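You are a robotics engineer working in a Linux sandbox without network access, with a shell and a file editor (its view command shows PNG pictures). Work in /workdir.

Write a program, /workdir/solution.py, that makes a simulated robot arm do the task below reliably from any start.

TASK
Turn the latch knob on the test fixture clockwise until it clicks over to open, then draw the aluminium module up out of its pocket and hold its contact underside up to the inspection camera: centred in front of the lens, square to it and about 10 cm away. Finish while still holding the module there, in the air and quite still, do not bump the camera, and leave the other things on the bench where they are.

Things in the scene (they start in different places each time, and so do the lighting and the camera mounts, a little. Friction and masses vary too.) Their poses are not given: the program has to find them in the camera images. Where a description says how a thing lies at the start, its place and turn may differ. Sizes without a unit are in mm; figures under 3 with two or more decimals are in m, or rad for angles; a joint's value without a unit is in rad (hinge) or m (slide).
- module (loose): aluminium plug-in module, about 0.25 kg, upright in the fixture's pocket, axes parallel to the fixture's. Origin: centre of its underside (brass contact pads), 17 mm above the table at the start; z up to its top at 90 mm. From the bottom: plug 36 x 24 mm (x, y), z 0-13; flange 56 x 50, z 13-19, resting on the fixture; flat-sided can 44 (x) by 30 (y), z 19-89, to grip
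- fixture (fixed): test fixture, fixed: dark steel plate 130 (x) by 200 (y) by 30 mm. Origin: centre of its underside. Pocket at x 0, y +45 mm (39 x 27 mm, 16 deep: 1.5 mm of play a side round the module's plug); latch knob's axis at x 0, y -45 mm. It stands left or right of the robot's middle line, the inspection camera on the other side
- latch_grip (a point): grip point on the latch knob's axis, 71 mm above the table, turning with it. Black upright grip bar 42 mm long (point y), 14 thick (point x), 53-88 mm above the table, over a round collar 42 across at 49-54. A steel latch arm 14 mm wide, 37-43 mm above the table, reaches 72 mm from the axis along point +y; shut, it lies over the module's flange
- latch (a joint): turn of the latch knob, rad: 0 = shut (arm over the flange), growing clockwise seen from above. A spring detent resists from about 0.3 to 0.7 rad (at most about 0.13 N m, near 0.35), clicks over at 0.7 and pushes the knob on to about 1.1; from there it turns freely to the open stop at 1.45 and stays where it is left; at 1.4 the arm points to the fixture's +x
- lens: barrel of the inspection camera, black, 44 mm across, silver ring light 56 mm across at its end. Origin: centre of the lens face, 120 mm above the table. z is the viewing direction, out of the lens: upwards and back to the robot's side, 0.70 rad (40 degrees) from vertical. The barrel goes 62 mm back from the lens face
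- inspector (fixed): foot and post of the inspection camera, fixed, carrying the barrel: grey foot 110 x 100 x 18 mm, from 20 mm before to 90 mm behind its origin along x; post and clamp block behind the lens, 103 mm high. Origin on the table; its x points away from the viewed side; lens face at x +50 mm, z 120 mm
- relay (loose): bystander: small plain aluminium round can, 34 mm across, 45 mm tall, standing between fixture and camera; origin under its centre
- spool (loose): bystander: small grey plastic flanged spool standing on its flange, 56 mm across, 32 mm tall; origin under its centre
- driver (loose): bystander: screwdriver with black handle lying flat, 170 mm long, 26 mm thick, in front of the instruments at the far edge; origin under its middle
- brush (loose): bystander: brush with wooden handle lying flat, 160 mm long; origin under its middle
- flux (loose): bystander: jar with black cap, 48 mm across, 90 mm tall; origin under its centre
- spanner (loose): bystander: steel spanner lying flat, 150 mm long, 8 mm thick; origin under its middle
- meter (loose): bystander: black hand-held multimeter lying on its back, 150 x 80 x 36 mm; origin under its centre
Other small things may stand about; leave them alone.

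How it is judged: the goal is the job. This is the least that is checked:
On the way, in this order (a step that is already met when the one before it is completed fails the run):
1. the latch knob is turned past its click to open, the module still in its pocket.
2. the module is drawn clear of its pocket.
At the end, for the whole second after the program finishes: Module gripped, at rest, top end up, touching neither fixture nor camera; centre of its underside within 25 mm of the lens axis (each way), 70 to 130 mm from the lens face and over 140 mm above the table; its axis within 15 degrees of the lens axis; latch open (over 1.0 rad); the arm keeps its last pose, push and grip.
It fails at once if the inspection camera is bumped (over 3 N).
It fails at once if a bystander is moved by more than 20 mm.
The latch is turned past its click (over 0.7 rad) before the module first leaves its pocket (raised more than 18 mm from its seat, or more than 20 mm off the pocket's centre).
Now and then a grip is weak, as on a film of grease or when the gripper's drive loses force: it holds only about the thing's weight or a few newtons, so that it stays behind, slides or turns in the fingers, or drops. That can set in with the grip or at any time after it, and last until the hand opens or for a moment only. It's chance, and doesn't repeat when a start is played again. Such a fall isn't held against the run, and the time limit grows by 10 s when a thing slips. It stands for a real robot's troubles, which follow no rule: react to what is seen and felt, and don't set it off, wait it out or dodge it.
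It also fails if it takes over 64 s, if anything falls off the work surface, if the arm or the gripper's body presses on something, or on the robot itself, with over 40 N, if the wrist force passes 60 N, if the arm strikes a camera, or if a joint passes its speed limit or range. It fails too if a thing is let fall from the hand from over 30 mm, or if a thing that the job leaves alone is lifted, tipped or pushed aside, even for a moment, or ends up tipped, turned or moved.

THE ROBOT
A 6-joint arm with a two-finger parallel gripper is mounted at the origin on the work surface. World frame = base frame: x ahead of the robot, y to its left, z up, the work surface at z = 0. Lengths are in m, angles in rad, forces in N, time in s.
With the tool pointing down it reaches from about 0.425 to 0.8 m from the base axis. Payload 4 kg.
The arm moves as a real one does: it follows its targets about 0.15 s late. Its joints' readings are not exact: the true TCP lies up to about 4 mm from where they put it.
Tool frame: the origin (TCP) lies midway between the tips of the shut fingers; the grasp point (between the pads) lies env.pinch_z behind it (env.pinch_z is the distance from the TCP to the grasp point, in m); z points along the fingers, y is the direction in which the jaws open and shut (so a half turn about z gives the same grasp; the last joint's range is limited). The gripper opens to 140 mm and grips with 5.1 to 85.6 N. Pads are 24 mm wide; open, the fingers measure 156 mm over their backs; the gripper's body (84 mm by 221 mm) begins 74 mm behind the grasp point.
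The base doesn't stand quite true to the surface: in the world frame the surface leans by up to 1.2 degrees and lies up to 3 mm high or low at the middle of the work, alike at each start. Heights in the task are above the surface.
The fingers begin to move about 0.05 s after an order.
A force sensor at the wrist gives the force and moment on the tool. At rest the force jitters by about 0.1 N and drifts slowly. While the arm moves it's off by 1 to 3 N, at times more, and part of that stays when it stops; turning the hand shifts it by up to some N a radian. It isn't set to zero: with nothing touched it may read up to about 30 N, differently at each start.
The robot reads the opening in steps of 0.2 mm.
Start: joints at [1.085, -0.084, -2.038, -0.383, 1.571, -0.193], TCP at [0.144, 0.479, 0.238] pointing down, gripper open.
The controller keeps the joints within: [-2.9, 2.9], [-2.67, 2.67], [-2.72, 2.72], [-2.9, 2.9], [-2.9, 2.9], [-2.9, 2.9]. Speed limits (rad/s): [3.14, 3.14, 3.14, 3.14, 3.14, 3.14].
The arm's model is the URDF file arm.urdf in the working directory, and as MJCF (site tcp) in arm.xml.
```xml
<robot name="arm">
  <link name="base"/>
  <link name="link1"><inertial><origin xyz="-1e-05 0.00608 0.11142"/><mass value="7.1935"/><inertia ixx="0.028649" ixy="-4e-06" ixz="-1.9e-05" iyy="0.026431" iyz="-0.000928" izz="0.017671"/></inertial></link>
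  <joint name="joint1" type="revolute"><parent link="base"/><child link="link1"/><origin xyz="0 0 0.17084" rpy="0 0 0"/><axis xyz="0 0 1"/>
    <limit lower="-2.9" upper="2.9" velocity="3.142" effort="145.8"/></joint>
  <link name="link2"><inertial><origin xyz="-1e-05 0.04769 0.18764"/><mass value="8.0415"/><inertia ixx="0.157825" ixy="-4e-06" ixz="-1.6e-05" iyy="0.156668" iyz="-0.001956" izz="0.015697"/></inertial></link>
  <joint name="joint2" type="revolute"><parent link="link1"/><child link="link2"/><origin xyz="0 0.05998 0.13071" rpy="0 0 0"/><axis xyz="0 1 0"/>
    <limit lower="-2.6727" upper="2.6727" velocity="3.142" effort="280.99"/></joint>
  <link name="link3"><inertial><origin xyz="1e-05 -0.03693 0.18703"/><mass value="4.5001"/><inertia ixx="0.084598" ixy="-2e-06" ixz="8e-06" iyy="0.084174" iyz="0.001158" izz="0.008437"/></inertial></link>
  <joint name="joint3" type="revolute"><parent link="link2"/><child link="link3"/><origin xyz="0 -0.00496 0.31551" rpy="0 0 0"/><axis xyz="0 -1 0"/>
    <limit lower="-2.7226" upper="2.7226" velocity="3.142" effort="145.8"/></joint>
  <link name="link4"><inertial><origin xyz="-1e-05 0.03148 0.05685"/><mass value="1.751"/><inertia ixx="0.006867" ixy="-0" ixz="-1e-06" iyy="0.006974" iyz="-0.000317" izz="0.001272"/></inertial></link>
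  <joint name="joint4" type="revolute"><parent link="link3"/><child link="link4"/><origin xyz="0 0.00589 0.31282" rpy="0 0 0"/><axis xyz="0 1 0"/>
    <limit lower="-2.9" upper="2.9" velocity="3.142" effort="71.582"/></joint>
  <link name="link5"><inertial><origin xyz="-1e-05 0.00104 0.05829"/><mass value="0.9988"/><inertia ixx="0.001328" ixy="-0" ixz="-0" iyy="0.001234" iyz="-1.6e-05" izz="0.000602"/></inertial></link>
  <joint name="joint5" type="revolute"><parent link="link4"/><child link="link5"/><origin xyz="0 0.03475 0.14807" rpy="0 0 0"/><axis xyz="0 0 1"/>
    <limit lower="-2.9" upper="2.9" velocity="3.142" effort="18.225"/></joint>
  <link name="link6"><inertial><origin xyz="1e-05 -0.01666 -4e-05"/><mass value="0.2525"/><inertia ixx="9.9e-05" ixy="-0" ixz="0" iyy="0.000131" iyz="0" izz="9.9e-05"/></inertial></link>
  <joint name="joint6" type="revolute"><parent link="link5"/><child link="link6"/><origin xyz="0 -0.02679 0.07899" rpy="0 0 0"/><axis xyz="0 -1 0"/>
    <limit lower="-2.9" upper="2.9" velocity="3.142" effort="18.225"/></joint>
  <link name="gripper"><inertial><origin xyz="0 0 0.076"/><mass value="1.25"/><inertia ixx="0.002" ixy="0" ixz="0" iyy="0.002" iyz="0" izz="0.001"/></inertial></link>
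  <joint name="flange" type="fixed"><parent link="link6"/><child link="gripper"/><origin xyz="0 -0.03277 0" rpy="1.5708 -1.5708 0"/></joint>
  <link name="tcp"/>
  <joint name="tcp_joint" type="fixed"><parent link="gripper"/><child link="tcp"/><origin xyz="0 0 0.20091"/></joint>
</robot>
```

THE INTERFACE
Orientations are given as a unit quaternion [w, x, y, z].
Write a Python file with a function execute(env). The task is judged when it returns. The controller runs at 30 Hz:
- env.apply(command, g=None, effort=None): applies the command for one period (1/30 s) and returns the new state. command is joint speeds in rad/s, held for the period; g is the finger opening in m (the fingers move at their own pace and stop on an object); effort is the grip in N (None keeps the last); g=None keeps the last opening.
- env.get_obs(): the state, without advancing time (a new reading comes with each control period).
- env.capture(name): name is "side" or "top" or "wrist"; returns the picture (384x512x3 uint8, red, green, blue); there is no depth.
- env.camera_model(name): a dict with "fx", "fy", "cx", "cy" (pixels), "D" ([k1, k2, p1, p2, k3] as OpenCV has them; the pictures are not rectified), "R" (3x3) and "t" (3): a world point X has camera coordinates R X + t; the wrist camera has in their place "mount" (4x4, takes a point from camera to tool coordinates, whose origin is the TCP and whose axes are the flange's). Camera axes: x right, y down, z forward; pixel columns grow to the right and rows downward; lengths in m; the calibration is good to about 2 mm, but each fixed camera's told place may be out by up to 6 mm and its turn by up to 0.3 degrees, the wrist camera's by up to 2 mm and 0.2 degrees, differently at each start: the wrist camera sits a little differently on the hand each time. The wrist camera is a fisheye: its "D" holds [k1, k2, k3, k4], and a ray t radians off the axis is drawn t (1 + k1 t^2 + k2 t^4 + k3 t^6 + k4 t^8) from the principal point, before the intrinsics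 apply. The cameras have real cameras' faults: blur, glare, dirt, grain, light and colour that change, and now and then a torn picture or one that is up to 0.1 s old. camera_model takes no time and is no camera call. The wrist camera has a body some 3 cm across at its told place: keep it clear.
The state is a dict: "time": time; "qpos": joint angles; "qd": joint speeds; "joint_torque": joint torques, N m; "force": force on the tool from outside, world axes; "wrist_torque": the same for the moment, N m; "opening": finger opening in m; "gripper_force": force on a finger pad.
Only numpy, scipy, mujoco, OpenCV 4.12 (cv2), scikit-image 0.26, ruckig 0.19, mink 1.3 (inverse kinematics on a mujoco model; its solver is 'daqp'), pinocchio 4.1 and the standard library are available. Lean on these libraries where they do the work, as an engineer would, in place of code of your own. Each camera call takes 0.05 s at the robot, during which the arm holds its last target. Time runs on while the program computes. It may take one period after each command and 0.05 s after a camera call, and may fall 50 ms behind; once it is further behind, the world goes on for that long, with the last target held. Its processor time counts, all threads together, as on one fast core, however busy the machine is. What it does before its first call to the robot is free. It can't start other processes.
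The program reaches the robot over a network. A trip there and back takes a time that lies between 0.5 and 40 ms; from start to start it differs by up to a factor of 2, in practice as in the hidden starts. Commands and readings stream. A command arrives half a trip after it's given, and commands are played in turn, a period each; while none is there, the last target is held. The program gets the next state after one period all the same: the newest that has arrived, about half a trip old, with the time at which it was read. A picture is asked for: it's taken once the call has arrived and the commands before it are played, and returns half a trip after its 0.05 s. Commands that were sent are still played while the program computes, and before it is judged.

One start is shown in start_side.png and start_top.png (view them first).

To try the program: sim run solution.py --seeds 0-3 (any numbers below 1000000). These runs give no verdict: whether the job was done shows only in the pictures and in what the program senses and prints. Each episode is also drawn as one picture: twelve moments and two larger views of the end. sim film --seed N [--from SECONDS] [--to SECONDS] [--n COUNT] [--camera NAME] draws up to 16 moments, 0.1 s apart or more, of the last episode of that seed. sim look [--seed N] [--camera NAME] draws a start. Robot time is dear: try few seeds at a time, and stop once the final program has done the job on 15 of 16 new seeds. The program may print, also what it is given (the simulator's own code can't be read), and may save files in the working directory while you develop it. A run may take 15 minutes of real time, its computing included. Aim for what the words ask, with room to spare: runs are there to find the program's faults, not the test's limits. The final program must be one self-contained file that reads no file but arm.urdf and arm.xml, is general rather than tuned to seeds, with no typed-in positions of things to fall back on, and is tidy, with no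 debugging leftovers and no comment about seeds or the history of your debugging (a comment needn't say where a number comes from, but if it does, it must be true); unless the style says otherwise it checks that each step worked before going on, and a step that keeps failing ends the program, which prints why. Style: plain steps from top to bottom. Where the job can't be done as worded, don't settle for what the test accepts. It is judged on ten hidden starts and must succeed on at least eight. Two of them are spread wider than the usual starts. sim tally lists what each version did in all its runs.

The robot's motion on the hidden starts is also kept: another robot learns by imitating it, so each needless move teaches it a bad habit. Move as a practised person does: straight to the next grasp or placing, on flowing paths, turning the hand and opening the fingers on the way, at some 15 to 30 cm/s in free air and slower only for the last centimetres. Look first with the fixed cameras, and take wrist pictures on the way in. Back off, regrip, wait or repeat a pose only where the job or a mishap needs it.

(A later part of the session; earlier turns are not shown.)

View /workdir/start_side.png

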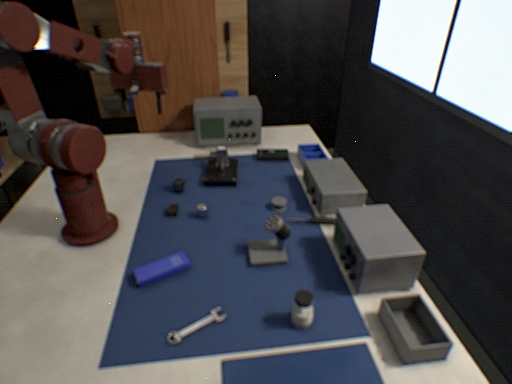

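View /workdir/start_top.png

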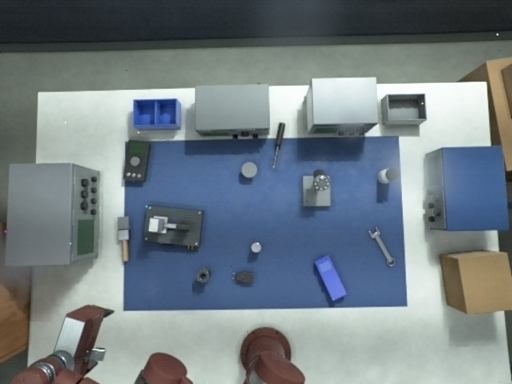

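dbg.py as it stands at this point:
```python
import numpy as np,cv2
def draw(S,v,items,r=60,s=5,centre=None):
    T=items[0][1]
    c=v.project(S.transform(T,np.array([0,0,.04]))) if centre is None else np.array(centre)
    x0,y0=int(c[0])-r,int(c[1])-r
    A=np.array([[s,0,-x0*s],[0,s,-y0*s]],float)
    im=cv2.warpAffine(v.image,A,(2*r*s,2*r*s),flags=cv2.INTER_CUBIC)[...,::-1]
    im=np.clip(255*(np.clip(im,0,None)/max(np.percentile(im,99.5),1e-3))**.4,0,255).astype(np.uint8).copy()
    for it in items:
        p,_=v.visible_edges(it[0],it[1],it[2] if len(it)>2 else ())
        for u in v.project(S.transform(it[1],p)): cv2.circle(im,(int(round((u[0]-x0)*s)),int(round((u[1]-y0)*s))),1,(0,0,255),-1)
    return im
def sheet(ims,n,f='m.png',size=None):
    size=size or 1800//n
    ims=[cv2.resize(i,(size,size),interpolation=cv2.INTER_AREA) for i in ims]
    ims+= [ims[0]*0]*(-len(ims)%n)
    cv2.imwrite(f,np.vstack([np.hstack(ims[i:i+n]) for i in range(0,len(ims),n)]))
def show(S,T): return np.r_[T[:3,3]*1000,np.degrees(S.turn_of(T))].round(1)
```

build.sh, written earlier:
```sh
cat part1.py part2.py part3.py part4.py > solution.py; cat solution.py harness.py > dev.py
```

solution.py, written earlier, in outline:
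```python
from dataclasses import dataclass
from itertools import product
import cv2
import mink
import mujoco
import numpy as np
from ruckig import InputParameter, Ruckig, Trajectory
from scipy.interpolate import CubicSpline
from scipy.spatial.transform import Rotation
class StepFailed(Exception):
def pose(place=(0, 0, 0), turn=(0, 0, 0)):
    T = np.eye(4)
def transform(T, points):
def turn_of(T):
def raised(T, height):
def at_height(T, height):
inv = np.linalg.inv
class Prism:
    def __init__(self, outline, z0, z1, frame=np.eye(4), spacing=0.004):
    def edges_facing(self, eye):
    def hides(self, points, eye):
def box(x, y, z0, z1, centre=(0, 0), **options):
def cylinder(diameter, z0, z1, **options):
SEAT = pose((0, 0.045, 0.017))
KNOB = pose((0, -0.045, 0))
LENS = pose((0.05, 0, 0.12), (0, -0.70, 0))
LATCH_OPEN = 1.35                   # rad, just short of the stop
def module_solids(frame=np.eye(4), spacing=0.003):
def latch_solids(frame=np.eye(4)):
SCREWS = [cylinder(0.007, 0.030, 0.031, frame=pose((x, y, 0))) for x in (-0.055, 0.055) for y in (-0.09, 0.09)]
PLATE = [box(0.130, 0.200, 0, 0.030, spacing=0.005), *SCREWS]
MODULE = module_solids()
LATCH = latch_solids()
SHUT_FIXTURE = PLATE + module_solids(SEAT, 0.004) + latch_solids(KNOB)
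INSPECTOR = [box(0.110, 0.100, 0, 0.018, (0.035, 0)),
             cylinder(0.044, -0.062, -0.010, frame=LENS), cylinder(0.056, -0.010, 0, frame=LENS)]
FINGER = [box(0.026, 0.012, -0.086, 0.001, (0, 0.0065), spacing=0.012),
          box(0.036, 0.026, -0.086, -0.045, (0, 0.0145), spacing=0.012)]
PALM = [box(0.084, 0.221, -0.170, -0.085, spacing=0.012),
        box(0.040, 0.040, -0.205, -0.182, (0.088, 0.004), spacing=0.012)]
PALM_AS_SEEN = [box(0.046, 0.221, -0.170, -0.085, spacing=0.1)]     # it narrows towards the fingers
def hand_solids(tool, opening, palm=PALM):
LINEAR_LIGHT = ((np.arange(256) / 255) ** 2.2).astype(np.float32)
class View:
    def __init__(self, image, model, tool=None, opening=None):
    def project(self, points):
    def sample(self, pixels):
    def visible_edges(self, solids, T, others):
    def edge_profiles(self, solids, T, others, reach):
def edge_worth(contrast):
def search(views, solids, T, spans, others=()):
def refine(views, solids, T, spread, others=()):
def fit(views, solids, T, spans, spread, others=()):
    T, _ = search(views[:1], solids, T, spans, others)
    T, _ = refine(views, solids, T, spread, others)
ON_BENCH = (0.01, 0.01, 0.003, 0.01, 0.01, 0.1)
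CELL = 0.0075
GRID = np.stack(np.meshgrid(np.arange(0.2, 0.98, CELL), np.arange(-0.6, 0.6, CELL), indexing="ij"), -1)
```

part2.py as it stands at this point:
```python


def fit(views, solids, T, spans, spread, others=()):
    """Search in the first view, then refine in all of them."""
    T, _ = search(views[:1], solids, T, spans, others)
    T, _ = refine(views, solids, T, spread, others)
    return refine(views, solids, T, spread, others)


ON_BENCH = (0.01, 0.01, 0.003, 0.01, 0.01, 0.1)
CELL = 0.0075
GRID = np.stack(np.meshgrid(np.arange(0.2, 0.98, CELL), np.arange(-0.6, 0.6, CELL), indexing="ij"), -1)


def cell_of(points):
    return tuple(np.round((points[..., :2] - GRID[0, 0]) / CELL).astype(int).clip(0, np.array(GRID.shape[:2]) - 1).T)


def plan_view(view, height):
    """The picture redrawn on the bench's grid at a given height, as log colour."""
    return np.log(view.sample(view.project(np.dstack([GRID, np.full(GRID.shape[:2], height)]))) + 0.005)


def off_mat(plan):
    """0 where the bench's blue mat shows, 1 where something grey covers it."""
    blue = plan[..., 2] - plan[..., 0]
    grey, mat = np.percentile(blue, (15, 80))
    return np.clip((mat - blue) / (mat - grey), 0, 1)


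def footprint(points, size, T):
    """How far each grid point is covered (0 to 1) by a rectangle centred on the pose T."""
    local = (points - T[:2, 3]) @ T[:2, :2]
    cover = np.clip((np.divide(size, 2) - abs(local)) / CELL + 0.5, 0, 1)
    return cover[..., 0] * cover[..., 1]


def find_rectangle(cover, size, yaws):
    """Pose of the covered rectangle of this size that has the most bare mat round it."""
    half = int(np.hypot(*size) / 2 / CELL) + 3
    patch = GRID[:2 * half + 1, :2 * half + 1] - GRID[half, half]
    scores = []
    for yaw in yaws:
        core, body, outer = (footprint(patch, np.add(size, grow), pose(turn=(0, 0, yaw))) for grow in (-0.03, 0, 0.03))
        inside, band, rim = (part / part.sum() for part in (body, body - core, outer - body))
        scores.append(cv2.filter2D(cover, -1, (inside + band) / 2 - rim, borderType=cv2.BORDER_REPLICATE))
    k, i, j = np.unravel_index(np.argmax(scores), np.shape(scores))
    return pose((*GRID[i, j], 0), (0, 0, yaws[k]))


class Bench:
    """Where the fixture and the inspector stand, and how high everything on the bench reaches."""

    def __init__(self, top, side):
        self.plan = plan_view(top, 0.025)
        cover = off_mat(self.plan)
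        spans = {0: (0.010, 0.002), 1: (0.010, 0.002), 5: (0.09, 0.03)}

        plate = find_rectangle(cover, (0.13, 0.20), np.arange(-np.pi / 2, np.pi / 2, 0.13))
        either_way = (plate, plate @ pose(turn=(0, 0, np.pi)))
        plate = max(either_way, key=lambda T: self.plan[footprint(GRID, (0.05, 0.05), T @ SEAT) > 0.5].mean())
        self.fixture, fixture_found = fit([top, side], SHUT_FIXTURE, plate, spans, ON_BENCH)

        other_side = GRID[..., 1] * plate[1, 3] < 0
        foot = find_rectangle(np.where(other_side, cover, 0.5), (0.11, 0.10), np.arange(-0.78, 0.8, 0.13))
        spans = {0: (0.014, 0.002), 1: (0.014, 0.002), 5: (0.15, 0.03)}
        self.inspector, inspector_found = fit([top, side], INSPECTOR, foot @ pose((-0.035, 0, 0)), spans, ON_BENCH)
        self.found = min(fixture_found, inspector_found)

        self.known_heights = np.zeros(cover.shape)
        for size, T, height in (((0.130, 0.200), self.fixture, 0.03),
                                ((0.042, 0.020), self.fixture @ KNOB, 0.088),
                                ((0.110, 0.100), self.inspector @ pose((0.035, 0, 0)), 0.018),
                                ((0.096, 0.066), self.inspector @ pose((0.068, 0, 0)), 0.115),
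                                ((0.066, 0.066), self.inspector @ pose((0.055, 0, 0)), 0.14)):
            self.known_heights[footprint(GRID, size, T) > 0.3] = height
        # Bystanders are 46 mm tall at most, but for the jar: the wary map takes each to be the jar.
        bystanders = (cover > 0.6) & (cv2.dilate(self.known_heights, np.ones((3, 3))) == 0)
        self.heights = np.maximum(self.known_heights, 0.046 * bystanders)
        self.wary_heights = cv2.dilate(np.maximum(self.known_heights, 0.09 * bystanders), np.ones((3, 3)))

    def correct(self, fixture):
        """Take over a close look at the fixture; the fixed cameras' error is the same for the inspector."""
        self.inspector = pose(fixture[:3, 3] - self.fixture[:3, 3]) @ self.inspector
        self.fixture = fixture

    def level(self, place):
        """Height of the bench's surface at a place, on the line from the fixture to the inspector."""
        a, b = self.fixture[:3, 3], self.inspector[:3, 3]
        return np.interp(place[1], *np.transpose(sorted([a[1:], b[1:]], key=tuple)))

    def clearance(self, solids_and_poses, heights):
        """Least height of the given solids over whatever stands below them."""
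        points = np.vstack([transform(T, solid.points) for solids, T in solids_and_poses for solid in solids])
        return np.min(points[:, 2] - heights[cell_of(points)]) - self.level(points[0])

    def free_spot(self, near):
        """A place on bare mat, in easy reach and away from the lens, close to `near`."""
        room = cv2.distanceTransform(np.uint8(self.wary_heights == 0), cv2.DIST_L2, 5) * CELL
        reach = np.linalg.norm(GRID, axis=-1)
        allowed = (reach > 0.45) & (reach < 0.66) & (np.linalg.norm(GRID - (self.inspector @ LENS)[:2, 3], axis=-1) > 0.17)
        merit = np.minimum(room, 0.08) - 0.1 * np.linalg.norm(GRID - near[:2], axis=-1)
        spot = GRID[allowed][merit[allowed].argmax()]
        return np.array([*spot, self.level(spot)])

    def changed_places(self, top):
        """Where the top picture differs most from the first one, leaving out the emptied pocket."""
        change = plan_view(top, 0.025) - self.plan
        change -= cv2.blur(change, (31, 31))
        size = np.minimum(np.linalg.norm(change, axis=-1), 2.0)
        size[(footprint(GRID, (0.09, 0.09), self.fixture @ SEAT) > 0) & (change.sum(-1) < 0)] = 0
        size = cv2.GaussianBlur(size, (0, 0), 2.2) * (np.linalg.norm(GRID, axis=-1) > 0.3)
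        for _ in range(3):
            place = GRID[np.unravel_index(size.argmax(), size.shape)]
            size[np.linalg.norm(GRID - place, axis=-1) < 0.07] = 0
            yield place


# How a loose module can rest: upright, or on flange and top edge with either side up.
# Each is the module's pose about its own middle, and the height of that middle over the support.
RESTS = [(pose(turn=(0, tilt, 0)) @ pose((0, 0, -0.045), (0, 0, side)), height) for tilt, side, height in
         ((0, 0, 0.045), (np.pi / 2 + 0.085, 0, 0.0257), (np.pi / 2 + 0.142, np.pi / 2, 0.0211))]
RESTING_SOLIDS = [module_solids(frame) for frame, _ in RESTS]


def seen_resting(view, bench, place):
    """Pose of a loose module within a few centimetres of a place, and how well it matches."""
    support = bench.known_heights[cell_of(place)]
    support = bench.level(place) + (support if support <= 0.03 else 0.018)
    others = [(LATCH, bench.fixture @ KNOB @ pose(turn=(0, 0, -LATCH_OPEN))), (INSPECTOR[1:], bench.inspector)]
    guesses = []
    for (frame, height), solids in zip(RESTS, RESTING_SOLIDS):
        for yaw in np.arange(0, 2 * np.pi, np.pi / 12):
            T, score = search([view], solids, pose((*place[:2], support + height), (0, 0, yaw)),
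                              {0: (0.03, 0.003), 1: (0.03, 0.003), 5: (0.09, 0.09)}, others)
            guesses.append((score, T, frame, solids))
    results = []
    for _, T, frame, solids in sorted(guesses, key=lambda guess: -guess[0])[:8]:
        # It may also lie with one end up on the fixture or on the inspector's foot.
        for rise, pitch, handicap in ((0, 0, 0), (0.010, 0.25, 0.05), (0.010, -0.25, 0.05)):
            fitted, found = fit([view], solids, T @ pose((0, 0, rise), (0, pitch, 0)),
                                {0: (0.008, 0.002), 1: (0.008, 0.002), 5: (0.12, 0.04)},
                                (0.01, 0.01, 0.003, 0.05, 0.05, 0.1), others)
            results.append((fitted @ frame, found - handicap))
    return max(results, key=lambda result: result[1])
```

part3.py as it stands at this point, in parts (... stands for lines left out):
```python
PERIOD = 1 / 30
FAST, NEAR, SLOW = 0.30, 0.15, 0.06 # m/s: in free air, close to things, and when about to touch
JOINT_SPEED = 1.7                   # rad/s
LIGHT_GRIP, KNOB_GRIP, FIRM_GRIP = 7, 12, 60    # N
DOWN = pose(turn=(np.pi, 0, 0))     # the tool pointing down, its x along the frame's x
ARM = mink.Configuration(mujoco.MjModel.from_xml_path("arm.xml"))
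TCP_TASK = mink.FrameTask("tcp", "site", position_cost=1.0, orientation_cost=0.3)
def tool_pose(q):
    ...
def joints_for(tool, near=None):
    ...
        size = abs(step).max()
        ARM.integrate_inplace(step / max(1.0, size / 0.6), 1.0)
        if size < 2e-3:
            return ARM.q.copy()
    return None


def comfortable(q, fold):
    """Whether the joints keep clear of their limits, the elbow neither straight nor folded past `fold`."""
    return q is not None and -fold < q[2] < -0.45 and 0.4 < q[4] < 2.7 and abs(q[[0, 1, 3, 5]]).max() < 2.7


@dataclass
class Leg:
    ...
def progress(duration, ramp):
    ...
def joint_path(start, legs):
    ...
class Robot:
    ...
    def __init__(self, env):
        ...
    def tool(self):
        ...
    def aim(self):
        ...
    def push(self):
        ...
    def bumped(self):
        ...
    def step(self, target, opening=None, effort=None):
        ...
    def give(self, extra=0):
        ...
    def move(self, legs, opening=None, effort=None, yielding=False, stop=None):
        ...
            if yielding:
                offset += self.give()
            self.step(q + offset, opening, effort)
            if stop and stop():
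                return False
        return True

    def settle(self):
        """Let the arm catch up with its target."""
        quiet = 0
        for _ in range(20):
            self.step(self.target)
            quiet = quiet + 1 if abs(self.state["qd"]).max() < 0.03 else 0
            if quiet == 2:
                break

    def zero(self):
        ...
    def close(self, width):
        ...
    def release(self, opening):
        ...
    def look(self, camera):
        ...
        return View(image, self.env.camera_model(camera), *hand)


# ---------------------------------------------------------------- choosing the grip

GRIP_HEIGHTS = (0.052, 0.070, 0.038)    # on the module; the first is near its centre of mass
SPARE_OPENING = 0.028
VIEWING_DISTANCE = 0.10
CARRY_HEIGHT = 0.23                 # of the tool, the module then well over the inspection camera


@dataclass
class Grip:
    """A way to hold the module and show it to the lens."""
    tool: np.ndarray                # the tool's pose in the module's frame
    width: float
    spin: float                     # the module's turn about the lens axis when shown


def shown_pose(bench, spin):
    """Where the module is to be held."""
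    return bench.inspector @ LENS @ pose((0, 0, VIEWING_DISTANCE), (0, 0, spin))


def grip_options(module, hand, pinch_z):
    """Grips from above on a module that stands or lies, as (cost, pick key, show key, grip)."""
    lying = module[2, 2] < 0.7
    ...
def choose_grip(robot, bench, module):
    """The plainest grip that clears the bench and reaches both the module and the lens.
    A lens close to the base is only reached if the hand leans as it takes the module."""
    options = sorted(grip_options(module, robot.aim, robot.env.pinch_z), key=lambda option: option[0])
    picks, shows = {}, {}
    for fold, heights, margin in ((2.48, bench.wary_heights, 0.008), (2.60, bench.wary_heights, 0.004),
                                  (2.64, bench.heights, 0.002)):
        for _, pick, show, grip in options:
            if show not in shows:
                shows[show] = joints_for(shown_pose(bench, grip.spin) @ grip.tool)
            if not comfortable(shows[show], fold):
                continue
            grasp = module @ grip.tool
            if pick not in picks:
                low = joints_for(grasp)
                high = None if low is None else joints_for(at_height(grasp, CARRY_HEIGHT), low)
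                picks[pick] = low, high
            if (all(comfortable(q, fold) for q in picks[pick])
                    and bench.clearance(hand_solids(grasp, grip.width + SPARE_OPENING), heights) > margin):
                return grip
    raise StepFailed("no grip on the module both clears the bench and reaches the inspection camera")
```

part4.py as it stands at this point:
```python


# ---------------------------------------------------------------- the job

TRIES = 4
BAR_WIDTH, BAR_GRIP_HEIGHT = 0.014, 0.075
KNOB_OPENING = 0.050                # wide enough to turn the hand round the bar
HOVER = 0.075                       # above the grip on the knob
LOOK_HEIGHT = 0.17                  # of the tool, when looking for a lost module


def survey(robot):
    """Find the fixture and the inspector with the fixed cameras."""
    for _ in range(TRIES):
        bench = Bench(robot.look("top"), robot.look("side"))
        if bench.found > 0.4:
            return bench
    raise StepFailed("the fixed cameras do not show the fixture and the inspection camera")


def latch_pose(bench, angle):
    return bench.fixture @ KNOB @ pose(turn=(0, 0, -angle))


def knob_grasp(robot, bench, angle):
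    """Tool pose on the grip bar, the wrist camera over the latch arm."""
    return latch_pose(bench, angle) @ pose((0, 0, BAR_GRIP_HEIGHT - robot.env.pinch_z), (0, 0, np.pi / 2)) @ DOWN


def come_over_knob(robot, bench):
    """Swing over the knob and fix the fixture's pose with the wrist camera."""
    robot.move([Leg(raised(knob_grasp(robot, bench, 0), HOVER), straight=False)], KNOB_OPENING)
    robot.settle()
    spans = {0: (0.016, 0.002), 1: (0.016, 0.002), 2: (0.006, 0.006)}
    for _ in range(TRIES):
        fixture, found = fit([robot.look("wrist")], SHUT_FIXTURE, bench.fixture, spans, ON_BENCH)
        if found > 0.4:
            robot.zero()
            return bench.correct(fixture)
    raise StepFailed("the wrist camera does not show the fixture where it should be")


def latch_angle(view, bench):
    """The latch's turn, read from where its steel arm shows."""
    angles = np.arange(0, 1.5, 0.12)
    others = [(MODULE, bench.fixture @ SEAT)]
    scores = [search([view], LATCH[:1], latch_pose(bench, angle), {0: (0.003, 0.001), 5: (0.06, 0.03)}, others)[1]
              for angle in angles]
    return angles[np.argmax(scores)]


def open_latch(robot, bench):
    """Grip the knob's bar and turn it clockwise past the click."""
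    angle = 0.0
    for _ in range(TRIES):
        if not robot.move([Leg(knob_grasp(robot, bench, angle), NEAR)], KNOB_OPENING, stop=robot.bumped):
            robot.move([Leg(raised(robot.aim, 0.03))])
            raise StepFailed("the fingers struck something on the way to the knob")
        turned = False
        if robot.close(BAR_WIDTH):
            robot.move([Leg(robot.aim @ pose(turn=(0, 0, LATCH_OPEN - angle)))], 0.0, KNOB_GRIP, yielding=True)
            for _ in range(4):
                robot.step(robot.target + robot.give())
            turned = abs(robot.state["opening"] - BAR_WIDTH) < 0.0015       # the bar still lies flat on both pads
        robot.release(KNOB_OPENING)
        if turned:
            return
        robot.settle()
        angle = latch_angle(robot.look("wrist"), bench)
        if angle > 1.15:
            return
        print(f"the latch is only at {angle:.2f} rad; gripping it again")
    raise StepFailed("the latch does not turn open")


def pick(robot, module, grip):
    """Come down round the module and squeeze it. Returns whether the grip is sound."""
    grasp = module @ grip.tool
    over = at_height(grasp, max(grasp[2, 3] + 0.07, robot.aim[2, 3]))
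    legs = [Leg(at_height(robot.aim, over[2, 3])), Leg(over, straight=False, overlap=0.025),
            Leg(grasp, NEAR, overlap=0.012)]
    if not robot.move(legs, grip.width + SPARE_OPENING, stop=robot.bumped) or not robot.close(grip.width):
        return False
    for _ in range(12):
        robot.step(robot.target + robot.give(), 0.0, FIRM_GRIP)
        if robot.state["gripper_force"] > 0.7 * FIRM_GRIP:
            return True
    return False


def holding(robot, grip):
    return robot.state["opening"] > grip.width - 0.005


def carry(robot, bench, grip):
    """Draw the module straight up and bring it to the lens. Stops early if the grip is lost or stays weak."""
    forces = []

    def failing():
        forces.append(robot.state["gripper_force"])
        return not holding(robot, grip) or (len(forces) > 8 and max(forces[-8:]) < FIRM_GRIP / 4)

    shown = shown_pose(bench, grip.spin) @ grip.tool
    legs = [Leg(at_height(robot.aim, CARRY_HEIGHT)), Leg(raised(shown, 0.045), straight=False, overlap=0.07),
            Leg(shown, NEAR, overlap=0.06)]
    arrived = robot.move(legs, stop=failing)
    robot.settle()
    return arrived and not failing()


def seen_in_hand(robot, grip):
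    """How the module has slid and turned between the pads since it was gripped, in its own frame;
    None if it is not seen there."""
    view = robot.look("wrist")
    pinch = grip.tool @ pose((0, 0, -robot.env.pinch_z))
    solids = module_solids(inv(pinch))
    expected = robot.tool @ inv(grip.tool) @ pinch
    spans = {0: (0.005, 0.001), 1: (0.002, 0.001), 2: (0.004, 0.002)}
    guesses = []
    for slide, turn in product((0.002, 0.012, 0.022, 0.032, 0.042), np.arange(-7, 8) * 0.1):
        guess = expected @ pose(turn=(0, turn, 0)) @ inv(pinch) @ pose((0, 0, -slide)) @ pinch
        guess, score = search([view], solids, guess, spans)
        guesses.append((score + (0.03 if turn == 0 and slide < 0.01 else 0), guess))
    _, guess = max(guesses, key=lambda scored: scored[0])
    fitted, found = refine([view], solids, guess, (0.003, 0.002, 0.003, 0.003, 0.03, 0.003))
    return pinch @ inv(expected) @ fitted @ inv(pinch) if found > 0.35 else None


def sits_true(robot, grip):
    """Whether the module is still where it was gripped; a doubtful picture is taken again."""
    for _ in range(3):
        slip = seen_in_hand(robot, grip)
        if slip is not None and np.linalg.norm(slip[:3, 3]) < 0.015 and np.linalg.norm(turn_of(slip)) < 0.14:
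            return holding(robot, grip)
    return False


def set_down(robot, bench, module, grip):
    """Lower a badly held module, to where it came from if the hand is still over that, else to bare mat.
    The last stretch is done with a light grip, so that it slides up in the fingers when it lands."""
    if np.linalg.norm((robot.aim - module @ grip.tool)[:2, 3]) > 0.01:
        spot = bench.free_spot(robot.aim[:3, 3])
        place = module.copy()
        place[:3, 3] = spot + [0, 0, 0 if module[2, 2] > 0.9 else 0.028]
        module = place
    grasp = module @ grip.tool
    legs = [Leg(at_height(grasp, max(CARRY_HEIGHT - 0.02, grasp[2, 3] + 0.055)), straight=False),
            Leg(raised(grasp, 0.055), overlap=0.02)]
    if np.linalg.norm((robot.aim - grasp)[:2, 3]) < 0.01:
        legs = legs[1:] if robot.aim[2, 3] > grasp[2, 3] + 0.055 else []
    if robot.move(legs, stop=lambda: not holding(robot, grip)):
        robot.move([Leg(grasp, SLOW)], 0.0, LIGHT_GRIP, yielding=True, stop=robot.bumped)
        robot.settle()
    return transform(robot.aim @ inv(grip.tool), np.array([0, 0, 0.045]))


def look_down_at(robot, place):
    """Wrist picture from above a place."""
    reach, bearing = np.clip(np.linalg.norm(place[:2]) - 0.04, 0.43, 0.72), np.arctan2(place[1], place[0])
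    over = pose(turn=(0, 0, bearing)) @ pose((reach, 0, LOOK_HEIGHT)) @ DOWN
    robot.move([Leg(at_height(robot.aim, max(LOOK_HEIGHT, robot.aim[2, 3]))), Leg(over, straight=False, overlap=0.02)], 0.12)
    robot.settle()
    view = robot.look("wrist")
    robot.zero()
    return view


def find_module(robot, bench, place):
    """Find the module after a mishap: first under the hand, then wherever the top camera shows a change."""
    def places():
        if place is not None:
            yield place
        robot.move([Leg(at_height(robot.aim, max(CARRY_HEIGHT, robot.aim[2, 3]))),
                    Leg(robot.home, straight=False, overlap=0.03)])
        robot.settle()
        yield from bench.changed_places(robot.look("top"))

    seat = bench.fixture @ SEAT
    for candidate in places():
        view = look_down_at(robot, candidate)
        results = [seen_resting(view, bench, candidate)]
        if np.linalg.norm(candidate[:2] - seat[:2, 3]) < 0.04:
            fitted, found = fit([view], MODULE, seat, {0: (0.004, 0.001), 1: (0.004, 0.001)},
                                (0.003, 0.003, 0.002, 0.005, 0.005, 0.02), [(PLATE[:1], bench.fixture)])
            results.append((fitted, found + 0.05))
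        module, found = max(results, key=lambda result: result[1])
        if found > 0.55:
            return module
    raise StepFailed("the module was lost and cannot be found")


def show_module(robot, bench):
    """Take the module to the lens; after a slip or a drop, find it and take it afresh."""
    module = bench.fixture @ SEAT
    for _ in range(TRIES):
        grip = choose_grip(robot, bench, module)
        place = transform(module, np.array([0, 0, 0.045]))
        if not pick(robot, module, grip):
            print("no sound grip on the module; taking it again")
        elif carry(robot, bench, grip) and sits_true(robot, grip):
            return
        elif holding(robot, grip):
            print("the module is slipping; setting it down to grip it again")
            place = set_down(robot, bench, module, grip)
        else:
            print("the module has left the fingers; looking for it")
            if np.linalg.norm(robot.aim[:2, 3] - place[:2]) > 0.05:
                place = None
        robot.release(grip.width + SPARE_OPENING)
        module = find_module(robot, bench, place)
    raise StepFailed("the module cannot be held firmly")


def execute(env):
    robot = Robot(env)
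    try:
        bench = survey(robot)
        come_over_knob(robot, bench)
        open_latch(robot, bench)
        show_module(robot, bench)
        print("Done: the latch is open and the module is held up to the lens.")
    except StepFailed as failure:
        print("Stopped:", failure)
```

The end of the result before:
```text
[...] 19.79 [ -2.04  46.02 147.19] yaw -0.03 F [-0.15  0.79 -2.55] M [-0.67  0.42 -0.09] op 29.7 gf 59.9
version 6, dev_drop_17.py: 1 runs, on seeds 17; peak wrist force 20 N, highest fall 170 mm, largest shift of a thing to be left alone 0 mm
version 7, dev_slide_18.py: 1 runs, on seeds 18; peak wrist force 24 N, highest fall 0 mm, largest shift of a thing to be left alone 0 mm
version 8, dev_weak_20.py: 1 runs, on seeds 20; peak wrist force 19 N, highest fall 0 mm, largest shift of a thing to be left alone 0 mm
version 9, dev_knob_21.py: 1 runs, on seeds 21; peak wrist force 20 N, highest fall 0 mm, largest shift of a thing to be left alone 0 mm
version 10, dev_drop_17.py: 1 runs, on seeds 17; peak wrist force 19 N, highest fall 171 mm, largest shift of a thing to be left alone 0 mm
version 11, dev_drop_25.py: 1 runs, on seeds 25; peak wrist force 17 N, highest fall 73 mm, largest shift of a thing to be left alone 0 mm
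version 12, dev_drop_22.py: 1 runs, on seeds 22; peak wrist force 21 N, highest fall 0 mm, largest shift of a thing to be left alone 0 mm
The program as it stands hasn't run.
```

```bash
cd /workdir; python - <<'E'
def sub(f,a,b):
    s=open(f).read(); assert a in s,a; open(f,'w').write(s.replace(a,b))
s=open('part2.py').read()
a=s.index('    def free_spot');b=s.index('    def changed_places')
s=s[:a]+'''    def free_spots(self, near):
        """Places on bare mat and away from the lens, the roomiest ones close to `near` first."""
        room = cv2.distanceTransform(np.uint8(self.wary_heights == 0), cv2.DIST_L2, 5) * CELL
        merit = np.minimum(room, 0.08) - 0.1 * distance_from(near)
        merit[(distance_from((self.inspector @ LENS)[:2, 3]) < 0.17) | (room < 0.035)] = -np.inf
        for spot in best_places(merit, count=40, apart=0.04):
            yield np.array([*spot, self.level(spot)])

'''+s[b:]
a=s.index('        size = cv2.GaussianBlur(size');b=s.index('\n\n# How a loose')
s=s[:a]+'''        size = cv2.GaussianBlur(size, (0, 0), 2.2) * (distance_from((0, 0)) > 0.3)
        return best_places(size, count=3, apart=0.07)
'''+s[b:]
s=s.replace('''def plan_view(''','''def distance_from(place):
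    return np.linalg.norm(GRID - place[:2], axis=-1)


def best_places(merit, count, apart):
    """The grid's best places, best first, no two of them close together."""
    for _ in range(count):
        if merit.max() > -np.inf:
            place = GRID[np.unravel_index(merit.argmax(), merit.shape)]
            merit = np.where(distance_from(place) < apart, -np.inf, merit)
            yield place


def plan_view(''')
s=s.replace('''        a, b = self.fixture[:3, 3], self.inspector[:3, 3]
        return np.interp(place[1], *np.transpose(sorted([a[1:], b[1:]], key=tuple)))''','''        ys, zs = zip(*sorted(tuple(T[1:3, 3]) for T in (self.fixture, self.inspector)))
        return np.interp(place[1], ys, zs)''')
s=s.replace("on the line from the fixture to the inspector","going by the fixture and the inspector")
s=s.replace('''def seen_resting(''','''def seen_at(view, bench, module):
    """Pose of a module that is expected to within a few millimetres, and how well it matches."""
    return fit([view], MODULE, module, {0: (0.004, 0.001), 1: (0.004, 0.001)},
               (0.003, 0.003, 0.002, 0.005, 0.005, 0.02), [(PLATE[:1], bench.fixture)])


def seen_resting(''')
open('part2.py','w').write(s)

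sub('part3.py','''def comfortable(q''','''def joints_for_both(low, high):
    """Joint angles for a pose and for one straight above it."""
    q = joints_for(low)
    return q, None if q is None else joints_for(high, q)


def comfortable(q''')
sub('part3.py','''                shows[show] = joints_for(shown_pose(bench, grip.spin) @ grip.tool)
            if not comfortable(shows[show], fold):''','''                shown = shown_pose(bench, grip)
                shows[show] = joints_for_both(shown, raised(shown, COME_DOWN))
            if not all(comfortable(q, fold) for q in shows[show]):''')
sub('part3.py','''                low = joints_for(grasp)
                high = None if low is None else joints_for(at_height(grasp, CARRY_HEIGHT), low)
                picks[pick] = low, high
''','''                picks[pick] = joints_for_both(grasp, at_height(grasp, CARRY_HEIGHT))
''')
sub('part3.py','''def shown_pose(bench, spin):
    """Where the module is to be held."""
    return bench.inspector @ LENS @ pose((0, 0, VIEWING_DISTANCE), (0, 0, spin))''','''def shown_pose(bench, grip):
    """Tool pose that holds the module's underside square in front of the lens."""
    return bench.inspector @ LENS @ pose((0, 0, VIEWING_DISTANCE), (0, 0, grip.spin)) @ grip.tool''')
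sub('part3.py','VIEWING_DISTANCE = 0.10\n','VIEWING_DISTANCE = 0.10\nCOME_DOWN = 0.045                   # the carry aims this far above its end, to keep clear of the lens\n')
sub('part3.py','''    def settle(self)''','''    def approach(self, legs, opening):
        """Move in with open fingers; back off and return False if they strike something."""
        if self.move(legs, opening, stop=self.bumped):
            return True
        self.move([Leg(raised(self.tool, 0.03))])
        return False

    def rise_to(self, height):
        """A leg straight up to at least this height."""
        return Leg(at_height(self.aim, max(height, self.aim[2, 3])))

    def settle(self)''')

s=open('part4.py').read()
s=s.replace('''        if not robot.move([Leg(knob_grasp(robot, bench, angle), NEAR)], KNOB_OPENING, stop=robot.bumped):
            robot.move([Leg(raised(robot.aim, 0.03))])
''','''        if not robot.approach([Leg(knob_grasp(robot, bench, angle), NEAR)], KNOB_OPENING):
''')
s=s.replace('''    robot.move([Leg(raised(knob_grasp(robot, bench, 0), HOVER), straight=False)], KNOB_OPENING)
''','''    hover = raised(knob_grasp(robot, bench, 0), HOVER)
    robot.move([Leg(raised(hover, 0.04), straight=False), Leg(hover, NEAR, overlap=0.09)], KNOB_OPENING)
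''')
s=s.replace("LOOK_HEIGHT = 0.17 ","LOOK_HEIGHT = 0.18 ").replace("TRIES = 4","TRIES = 5")
inhand=s[s.index('def seen_in_hand'):s.index('def sits_true')]
s=s[:s.index('def pick(')]+'''def is_over(robot, T, within):
    return np.linalg.norm(robot.aim[:2, 3] - T[:2, 3]) < within


def holding(robot, grip):
    return robot.state["opening"] > grip.width - 0.005


def holding_firmly(robot, grip):
    return holding(robot, grip) and robot.state["gripper_force"] > FIRM_GRIP / 2


def pick(robot, module, grip):
    """Come down round the module and squeeze it. Returns whether the grip is sound."""
    grasp = module @ grip.tool
    legs = [Leg(grasp, NEAR, overlap=0.012)]
    if not is_over(robot, grasp, 0.008) or np.linalg.norm(turn_of(inv(robot.aim) @ grasp)) > 0.1:
        up = robot.rise_to(grasp[2, 3] + 0.07)
        legs = [up, Leg(at_height(grasp, up.goal[2, 3]), straight=False, overlap=0.025), *legs]
    if robot.approach(legs, grip.width + SPARE_OPENING) and robot.close(grip.width):
        for _ in range(8):
            robot.step(robot.target + robot.give(), 0.0, FIRM_GRIP)
            if holding_firmly(robot, grip):
                return True
    return False


'''+inhand+'''def sits_true(robot, grip):
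    """Whether the module is firmly held and still where it was gripped; a doubtful picture is taken again."""
    for _ in range(3):
        if not holding_firmly(robot, grip):
            break
        slip = seen_in_hand(robot, grip)
        robot.step(robot.target)
        if slip is not None and np.linalg.norm(slip[:3, 3]) < 0.015 and np.linalg.norm(turn_of(slip)) < 0.14:
            return holding_firmly(robot, grip)
    return False


def carry(robot, bench, grip):
    """Draw the module straight up and bring it to the lens. If the grip falters, stop, and go on only
    if it is firm again and the module has not shifted. Returns whether the module is held there."""
    shown = shown_pose(bench, grip)
    for _ in range(TRIES):
        legs = [robot.rise_to(CARRY_HEIGHT), Leg(raised(shown, COME_DOWN), straight=False, overlap=0.07),
                Leg(shown, NEAR, overlap=0.06)]
        arrived = robot.move(legs, stop=lambda: not holding_firmly(robot, grip))
        robot.settle()
        if not sits_true(robot, grip):
            return False
        if arrived:
            return True
    return False


def place_on_mat(robot, bench, module, grip):
    """A free place within reach for the module, standing or lying as it did when it was taken."""
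    for spot in bench.free_spots(robot.aim[:3, 3]):
        place = module.copy()
        place[:3, 3] = spot if module[2, 2] > 0.7 else spot + [0, 0, 0.025] - 0.045 * module[:3, 2]
        grasp = place @ grip.tool
        if (all(comfortable(q, 2.55) for q in joints_for_both(grasp, at_height(grasp, CARRY_HEIGHT)))
                and bench.clearance(hand_solids(grasp, grip.width + SPARE_OPENING), bench.heights) > 0.002):
            return place
    raise StepFailed("there is no free place to set the slipping module down")


def set_down(robot, bench, module, grip):
    """Lower a badly held module, to where it came from if the hand is still over that, else to bare mat.
    The last stretch is done with a light grip, so that it slides up in the fingers as it lands."""
    legs = []
    if not is_over(robot, module @ grip.tool, 0.004):
        module = place_on_mat(robot, bench, module, grip)
        legs = [robot.rise_to(CARRY_HEIGHT),
                Leg(at_height(module @ grip.tool, CARRY_HEIGHT), straight=False, overlap=0.03)]
    grasp = module @ grip.tool
    if legs or robot.aim[2, 3] > grasp[2, 3] + 0.05:
        legs.append(Leg(raised(grasp, 0.05), NEAR, overlap=0.02))
    if robot.move(legs, stop=lambda: not holding(robot, grip)):
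        robot.move([Leg(grasp, SLOW)], 0.0, LIGHT_GRIP, yielding=True, stop=robot.bumped)
        robot.settle()
    return module


def look_down_at(robot, place):
    """Wrist picture from above a place."""
    reach, bearing = np.clip(np.linalg.norm(place[:2]) - 0.04, 0.43, 0.72), np.arctan2(place[1], place[0])
    over = pose(turn=(0, 0, bearing)) @ pose((reach, 0, LOOK_HEIGHT)) @ DOWN
    robot.move([robot.rise_to(LOOK_HEIGHT), Leg(over, straight=False, overlap=0.02)])
    robot.settle()
    view = robot.look("wrist")
    robot.zero()
    return view


def sightings(robot, bench, last):
    """Ever wider looks for the module, each giving a pose and how well it matches: where it last rested,
    round about there, and then wherever the top camera shows a change."""
    middle = last @ pose((0, 0, 0.045))
    if is_over(robot, middle, 0.05):
        robot.settle()
        yield seen_at(robot.look("wrist"), bench, last)
        yield seen_resting(look_down_at(robot, middle[:3, 3]), bench, middle[:3, 3])
    robot.move([robot.rise_to(CARRY_HEIGHT), Leg(robot.home, straight=False, overlap=0.03)])
    robot.settle()
    for place in bench.changed_places(robot.look("top")):
        yield seen_resting(look_down_at(robot, place), bench, place)


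def find_module(robot, bench, last):
    for module, found in sightings(robot, bench, last):
        if found > 0.58:
            return module
    raise StepFailed("the module was lost and cannot be found")


def show_module(robot, bench):
    """Take the module to the lens; after a slip or a drop, find it and take it afresh."""
    module = bench.fixture @ SEAT
    for attempt in range(TRIES):
        if attempt:
            module = find_module(robot, bench, module)
        grip = choose_grip(robot, bench, module)
        if not pick(robot, module, grip):
            print("no sound grip on the module; taking it again")
        elif carry(robot, bench, grip):
            return
        elif holding(robot, grip):
            print("the module is slipping; setting it down to grip it again")
            module = set_down(robot, bench, module, grip)
        else:
            print("the module has left the fingers; looking for it")
        robot.release(grip.width + SPARE_OPENING)
    raise StepFailed("the module cannot be held firmly")


'''+s[s.index('def execute'):]
open('part4.py','w').write(s)
E
sh build.sh; cat > t12.py <<'E'
import pickle,sys,glob,numpy as np,types,time
import solution as S
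from solution import *
from dbg import *
np.set_printoptions(suppress=True,linewidth=190,precision=2)
rng=np.random.default_rng(0)
for f in sorted(glob.glob('data/r_*')):
    r=pickle.load(open(f,'rb')); b=Bench.__new__(Bench); b.__dict__=r['bench']
    V=lambda i:View(r['pics'][i][1],r['pics'][i][2],tool_pose(r['pics'][i][3]['qpos']),r['pics'][i][3]['opening'])
    cs=[c for c in r['calls'] if c[0]=='carry' and c[4]]
    if cs: print(f,'min gf',min(o['gripper_force'] for _,_,o in r['log'] if cs[-1][1]+.1<o['time']<cs[-1][2]))
    if f[7:10] in('004','005'): print(' seen_at in fingers',seen_at(V(4),b,b.fixture@SEAT)[1],'at knob',seen_at(V(3),b,b.fixture@SEAT)[1])
    for c in r['calls']:
        if c[0]=='find_module' and f[7:10]in('014','016','019','020'):
            v=V(c[3]-1); p=transform(c[4],np.array([0,0,.045]))
            print(f,'true %.2f'%seen_resting(v,b,p)[1],'seat %.2f'%seen_at(v,b,b.fixture@SEAT)[1],'elsewhere',np.array([seen_resting(v,b,p+[.11*np.cos(a),.11*np.sin(a),0])[1] for a in np.arange(6)*1.05]), 'at seat %.2f'%seen_resting(v,b,(b.fixture@SEAT)[:3,3])[1])
E
python t12.py
cat > t13.py <<'E'
import pickle,types,numpy as np
from solution import *
np.set_printoptions(suppress=True,linewidth=190,precision=3)
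env=types.SimpleNamespace(pinch_z=.0115); rng=np.random.default_rng(1)
q0=np.array([1.085, -0.084, -2.038, -0.383, 1.571, -0.193])
res=[];fails=0
for n in range(120):
    sg=rng.choice([-1,1]); b=Bench.__new__(Bench)
    b.fixture=pose((rng.uniform(.39,.72),sg*rng.uniform(.08,.36),0),(0,0,rng.uniform(-.55,.55)))
    b.inspector=pose((rng.uniform(.36,.68),-sg*rng.uniform(.09,.38),0),(0,0,rng.uniform(-.5,.5)))
    H=np.zeros(GRID.shape[:2])
    for size,T,h in(((.13,.2),b.fixture,.03),((.042,.02),b.fixture@KNOB,.088),((.11,.1),b.inspector@pose((.035,0,0)),.018),((.096,.066),b.inspector@pose((.068,0,0)),.115),((.066,.066),b.inspector@pose((.055,0,0)),.14)): H[footprint(GRID,size,T)>.3]=h
    b.heights=b.known_heights=H; b.wary_heights=cv2.dilate(H,np.ones((3,3)))
    HM=H.copy(); HM[footprint(GRID,(.044,.03),b.fixture@SEAT)>.3]=.107
    HI=np.where(H>.1,H,-1)
    rob=types.SimpleNamespace(env=env)
    try:
        K=knob_grasp(rob,b,0); hv=raised(K,HOVER)
        P1=joint_path(q0,[Leg(raised(hv,.04),straight=False),Leg(hv,NEAR,overlap=.09)])
        P2=joint_path(P1[-1],[Leg(K,NEAR),Leg(K@pose(turn=(0,0,1.35)))]); rob.aim=tool_pose(P2[-1])
        M=b.fixture@SEAT; g=choose_grip(rob,b,M); G=M@g.tool; h=G[2,3]+.07
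        P3=joint_path(P2[-1],[Leg(at_height(rob.aim,h)),Leg(at_height(G,h),straight=False,overlap=.025),Leg(G,NEAR,overlap=.012)])
        sh=shown_pose(b,g)
        P4=joint_path(P3[-1],[Leg(at_height(G,CARRY_HEIGHT)),Leg(raised(sh,COME_DOWN),straight=False,overlap=.07),Leg(sh,NEAR,overlap=.06)])
        rob.aim=sh; place_on_mat(rob,b,M,g)
    except StepFailed as e: print(e,b.fixture[:2,3],b.inspector[:2,3]); continue
    def inside(P,op,obs):
        return max(sum(np.sum(np.all(s.normals@transform(inv(F)@T,h.points).T<s.offsets[:,None]+.004,0)) for hs,T in hand_solids(tool_pose(q),op) for h in hs for ss,F in obs for s in ss) for q in P)
    c=lambda P,H,op:min(b.clearance(hand_solids(tool_pose(q),op),H) for q in P[::2])
    row=[c(P1,HM,.05),c(P2,HI,.05),c(P3,HI,.07),c(P4,HI,.04),min(b.clearance([(MODULE[:3],tool_pose(q)@inv(g.tool))],HI) for q in P4[::2]),inside(P3[::2],g.width+.028,[(MODULE[1:3],M)]),max(abs(np.diff(P,axis=0)).max()*30 for P in(P1,P2,P3,P4)),min(P[:,2].min() for P in(P1,P2,P3,P4))]
    res.append(row)
    if min(row[:5])<.008 or row[5]: print(b.fixture[:2,3],b.inspector[:2,3],np.array(row),g.width,np.arccos(-g.tool[2,2]*.9999))
print(len(res),np.min(res,0),np.max(res,0))
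E
python t13.py
```

```text
 seen_at in fingers 0.4967741935483871 at knob 0.3883495145631068
 seen_at in fingers 0.6353591160220995 at knob 0.6086956521739131
data/r_014_16187.pkl min gf 59.99602138996124
data/r_014_16187.pkl true 0.65 seat 0.65 elsewhere [0.28 0.36 0.28 0.22 0.33 0.35] at seat 0.65
data/r_016_18236.pkl min gf 59.9628746509552
data/r_016_18236.pkl true 0.72 seat 0.00 elsewhere [0.37 0.22 0.42 0.24 0.3  0.27] at seat 0.74
data/r_017_19589.pkl min gf 59.979076981544495
data/r_018_20723.pkl min gf 59.99411165714264
data/r_019_21875.pkl min gf 59.59138130103838
data/r_019_21875.pkl true 0.83 seat 0.20 elsewhere [0.31 0.26 0.1  0.23 0.59 0.33] at seat 0.32
data/r_020_22756.pkl true 0.90 seat 0.29 elsewhere [0.26 0.32 0.38 0.13 0.2  0.36] at seat 0.32
data/r_021_23724.pkl min gf 59.85626578330994
[ 0.704 -0.12 ] [0.46  0.213] [ 0.049  1.062  1.052  0.214  0.107  1.     1.7   -2.444] 0.044 0.48019204663286535
[ 0.685 -0.198] [0.368 0.285] [ 0.08   1.062  1.051  0.179  0.106  2.     1.7   -2.365] 0.044 0.6401342983170331
[ 0.708 -0.291] [0.402 0.202] [ 0.08   1.062  1.051  0.143  0.106  1.     1.7   -2.371] 0.044 0.6401342983170331
[ 0.709 -0.208] [0.378 0.202] [ 0.08   1.062  1.051  0.141  0.104  2.     1.7   -2.44 ] 0.044 0.6401342983170331
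[ 0.711 -0.128] [0.372 0.117] [ 0.073  1.062  1.051  0.14   0.105  1.     1.7   -2.374] 0.044 0.6401342983170331
the arm cannot reach [ 0.52  -0.384  0.179] [ 0.498 -0.345] [0.678 0.102]
119 [ 0.049  1.062  1.051  0.084  0.054  0.     1.7   -2.618] [ 0.086  1.062  1.057  1.057  1.017  2.     1.7   -2.038]
```

```bash
cd /workdir; python - <<'E'
def sub(f,a,b):
    s=open(f).read(); assert a in s,a; open(f,'w').write(s.replace(a,b))
s=open('part4.py').read()
a=s.index('def knob_grasp');b=s.index('def come_over')
s=s[:a]+'''def knob_grasp(robot, bench, angle):
    """Tool pose on the grip bar, the wrist camera over the latch arm if the last joint's range allows."""
    for way_round in (np.pi / 2, -np.pi / 2):
        on_bar = pose((0, 0, BAR_GRIP_HEIGHT - robot.env.pinch_z), (0, 0, way_round)) @ DOWN
        q = joints_for(latch_pose(bench, 0) @ on_bar)
        if q is not None and -2.75 < q[5] < 2.75 - LATCH_OPEN:
            return latch_pose(bench, angle) @ on_bar
    raise StepFailed("the knob is out of reach")


'''+s[b:]
open('part4.py','w').write(s)
E
grep -n "knob_grasp" part4.py
```

```text
25:def knob_grasp(robot, bench, angle):
37:    hover = raised(knob_grasp(robot, bench, 0), HOVER)
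62:        if not robot.approach([Leg(knob_grasp(robot, bench, angle), NEAR)], KNOB_OPENING):
```

```bash
cd /workdir; python - <<'E'
def sub(f,a,b):
    s=open(f).read(); assert a in s,a; open(f,'w').write(s.replace(a,b))
f='part4.py'
sub(f,'''def knob_grasp(robot, bench, angle):
    """Tool pose on the grip bar, the wrist camera over the latch arm if the last joint's range allows."""''','''def choose_knob_grip(robot, bench):
    """The tool's pose in the latch's frame: wrist camera over the latch arm, if the last joint's range allows.""\"''')
sub(f,'return latch_pose(bench, angle) @ on_bar','return on_bar')
sub(f,'def come_over_knob(robot, bench):','def come_over_knob(robot, bench, on_bar):')
sub(f,'knob_grasp(robot, bench, 0)','latch_pose(bench, 0) @ on_bar')
sub(f,'knob_grasp(robot, bench, angle)','latch_pose(bench, angle) @ on_bar')
sub(f,'def open_latch(robot, bench):','def open_latch(robot, bench, on_bar):')
sub(f,'''        come_over_knob(robot, bench)
        open_latch(robot, bench)''','''        on_bar = choose_knob_grip(robot, bench)
        come_over_knob(robot, bench, on_bar)
        open_latch(robot, bench, on_bar)''')
sub(f,'''    for module, found in sightings(robot, bench, last):
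        if found > 0.58:
            return module
    raise StepFailed("the module was lost and cannot be found")''','''    """The first clear sighting of the module, or else the best fair one."""
    module, best = None, 0.45
    for sighting, found in sightings(robot, bench, last):
        if found > best:
            module, best = sighting, found
        if found > 0.62:
            break
    if module is None:
        raise StepFailed("the module was lost and cannot be found")
    return module''')
sub(f,'''        yield seen_at(robot.look("wrist"), bench, last)
''','''        module, found = seen_at(robot.look("wrist"), bench, last)
        yield module, found + 0.1           # a match just where it was left needs less proof
''')
sub('part2.py','{0: (0.004, 0.001), 1: (0.004, 0.001)},\n','{0: (0.005, 0.001), 1: (0.005, 0.001), 2: (0.003, 0.003)},\n')
sub(f,'grasp[2, 3] + 0.07)','grasp[2, 3] + 0.075)')
sub('t13.py','K=knob_grasp(rob,b,0)','K=latch_pose(b,0)@choose_knob_grip(rob,b)')
sub('t13.py','G[2,3]+.07','G[2,3]+.075')
sub('t13.py','rng.uniform(-.55,.55)','rng.uniform(-.7,.7)')
sub('t13.py','range(120)','range(200)')
sub('t13.py',"    if min(row","    if P1[-1][5]>0: print('flip',P1[-1][5],P2[-1][5],P3[-1][5],P4[-1][5],len(P3)/30,len(P4)/30)\n    if min(row")
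E
sh build.sh; python t13.py; python t12.py | grep seen_at
```

```text
[ 0.685 -0.198] [0.368 0.285] [ 0.078  1.062  1.051  0.178  0.105  1.     1.7   -2.365] 0.044 0.6401342983170331
[ 0.709 -0.208] [0.378 0.202] [ 0.078  1.062  1.051  0.141  0.104  1.     1.7   -2.44 ] 0.044 0.6401342983170331
[ 0.711 -0.128] [0.372 0.117] [ 0.05   1.062  1.051  0.139  0.105  1.     1.7   -2.374] 0.044 0.6401342983170331
flip 0.14344007459613062 1.493439774395088 1.7374872107075374 -0.35611534838045644 1.7333333333333334 2.7333333333333334
[ 0.664 -0.284] [0.419 0.159] [ 0.073  1.062  1.051  0.183  0.106  1.     1.7   -2.41 ] 0.044 0.6401342983170331
there is no free place to set the slipping module down [ 0.477 -0.328] [0.41  0.218]
there is no free place to set the slipping module down [ 0.672 -0.25 ] [0.499 0.142]
198 [ 0.049  1.062  0.03   0.03   0.053  0.     1.7   -2.657] [ 0.087  1.062  1.057  1.057  1.017  1.     1.7   -2.038]
 seen_at in fingers 0.45664739884393063 at knob 0.369281045751634
 seen_at in fingers 0.6071428571428571 at knob 0.6057971014492753
```

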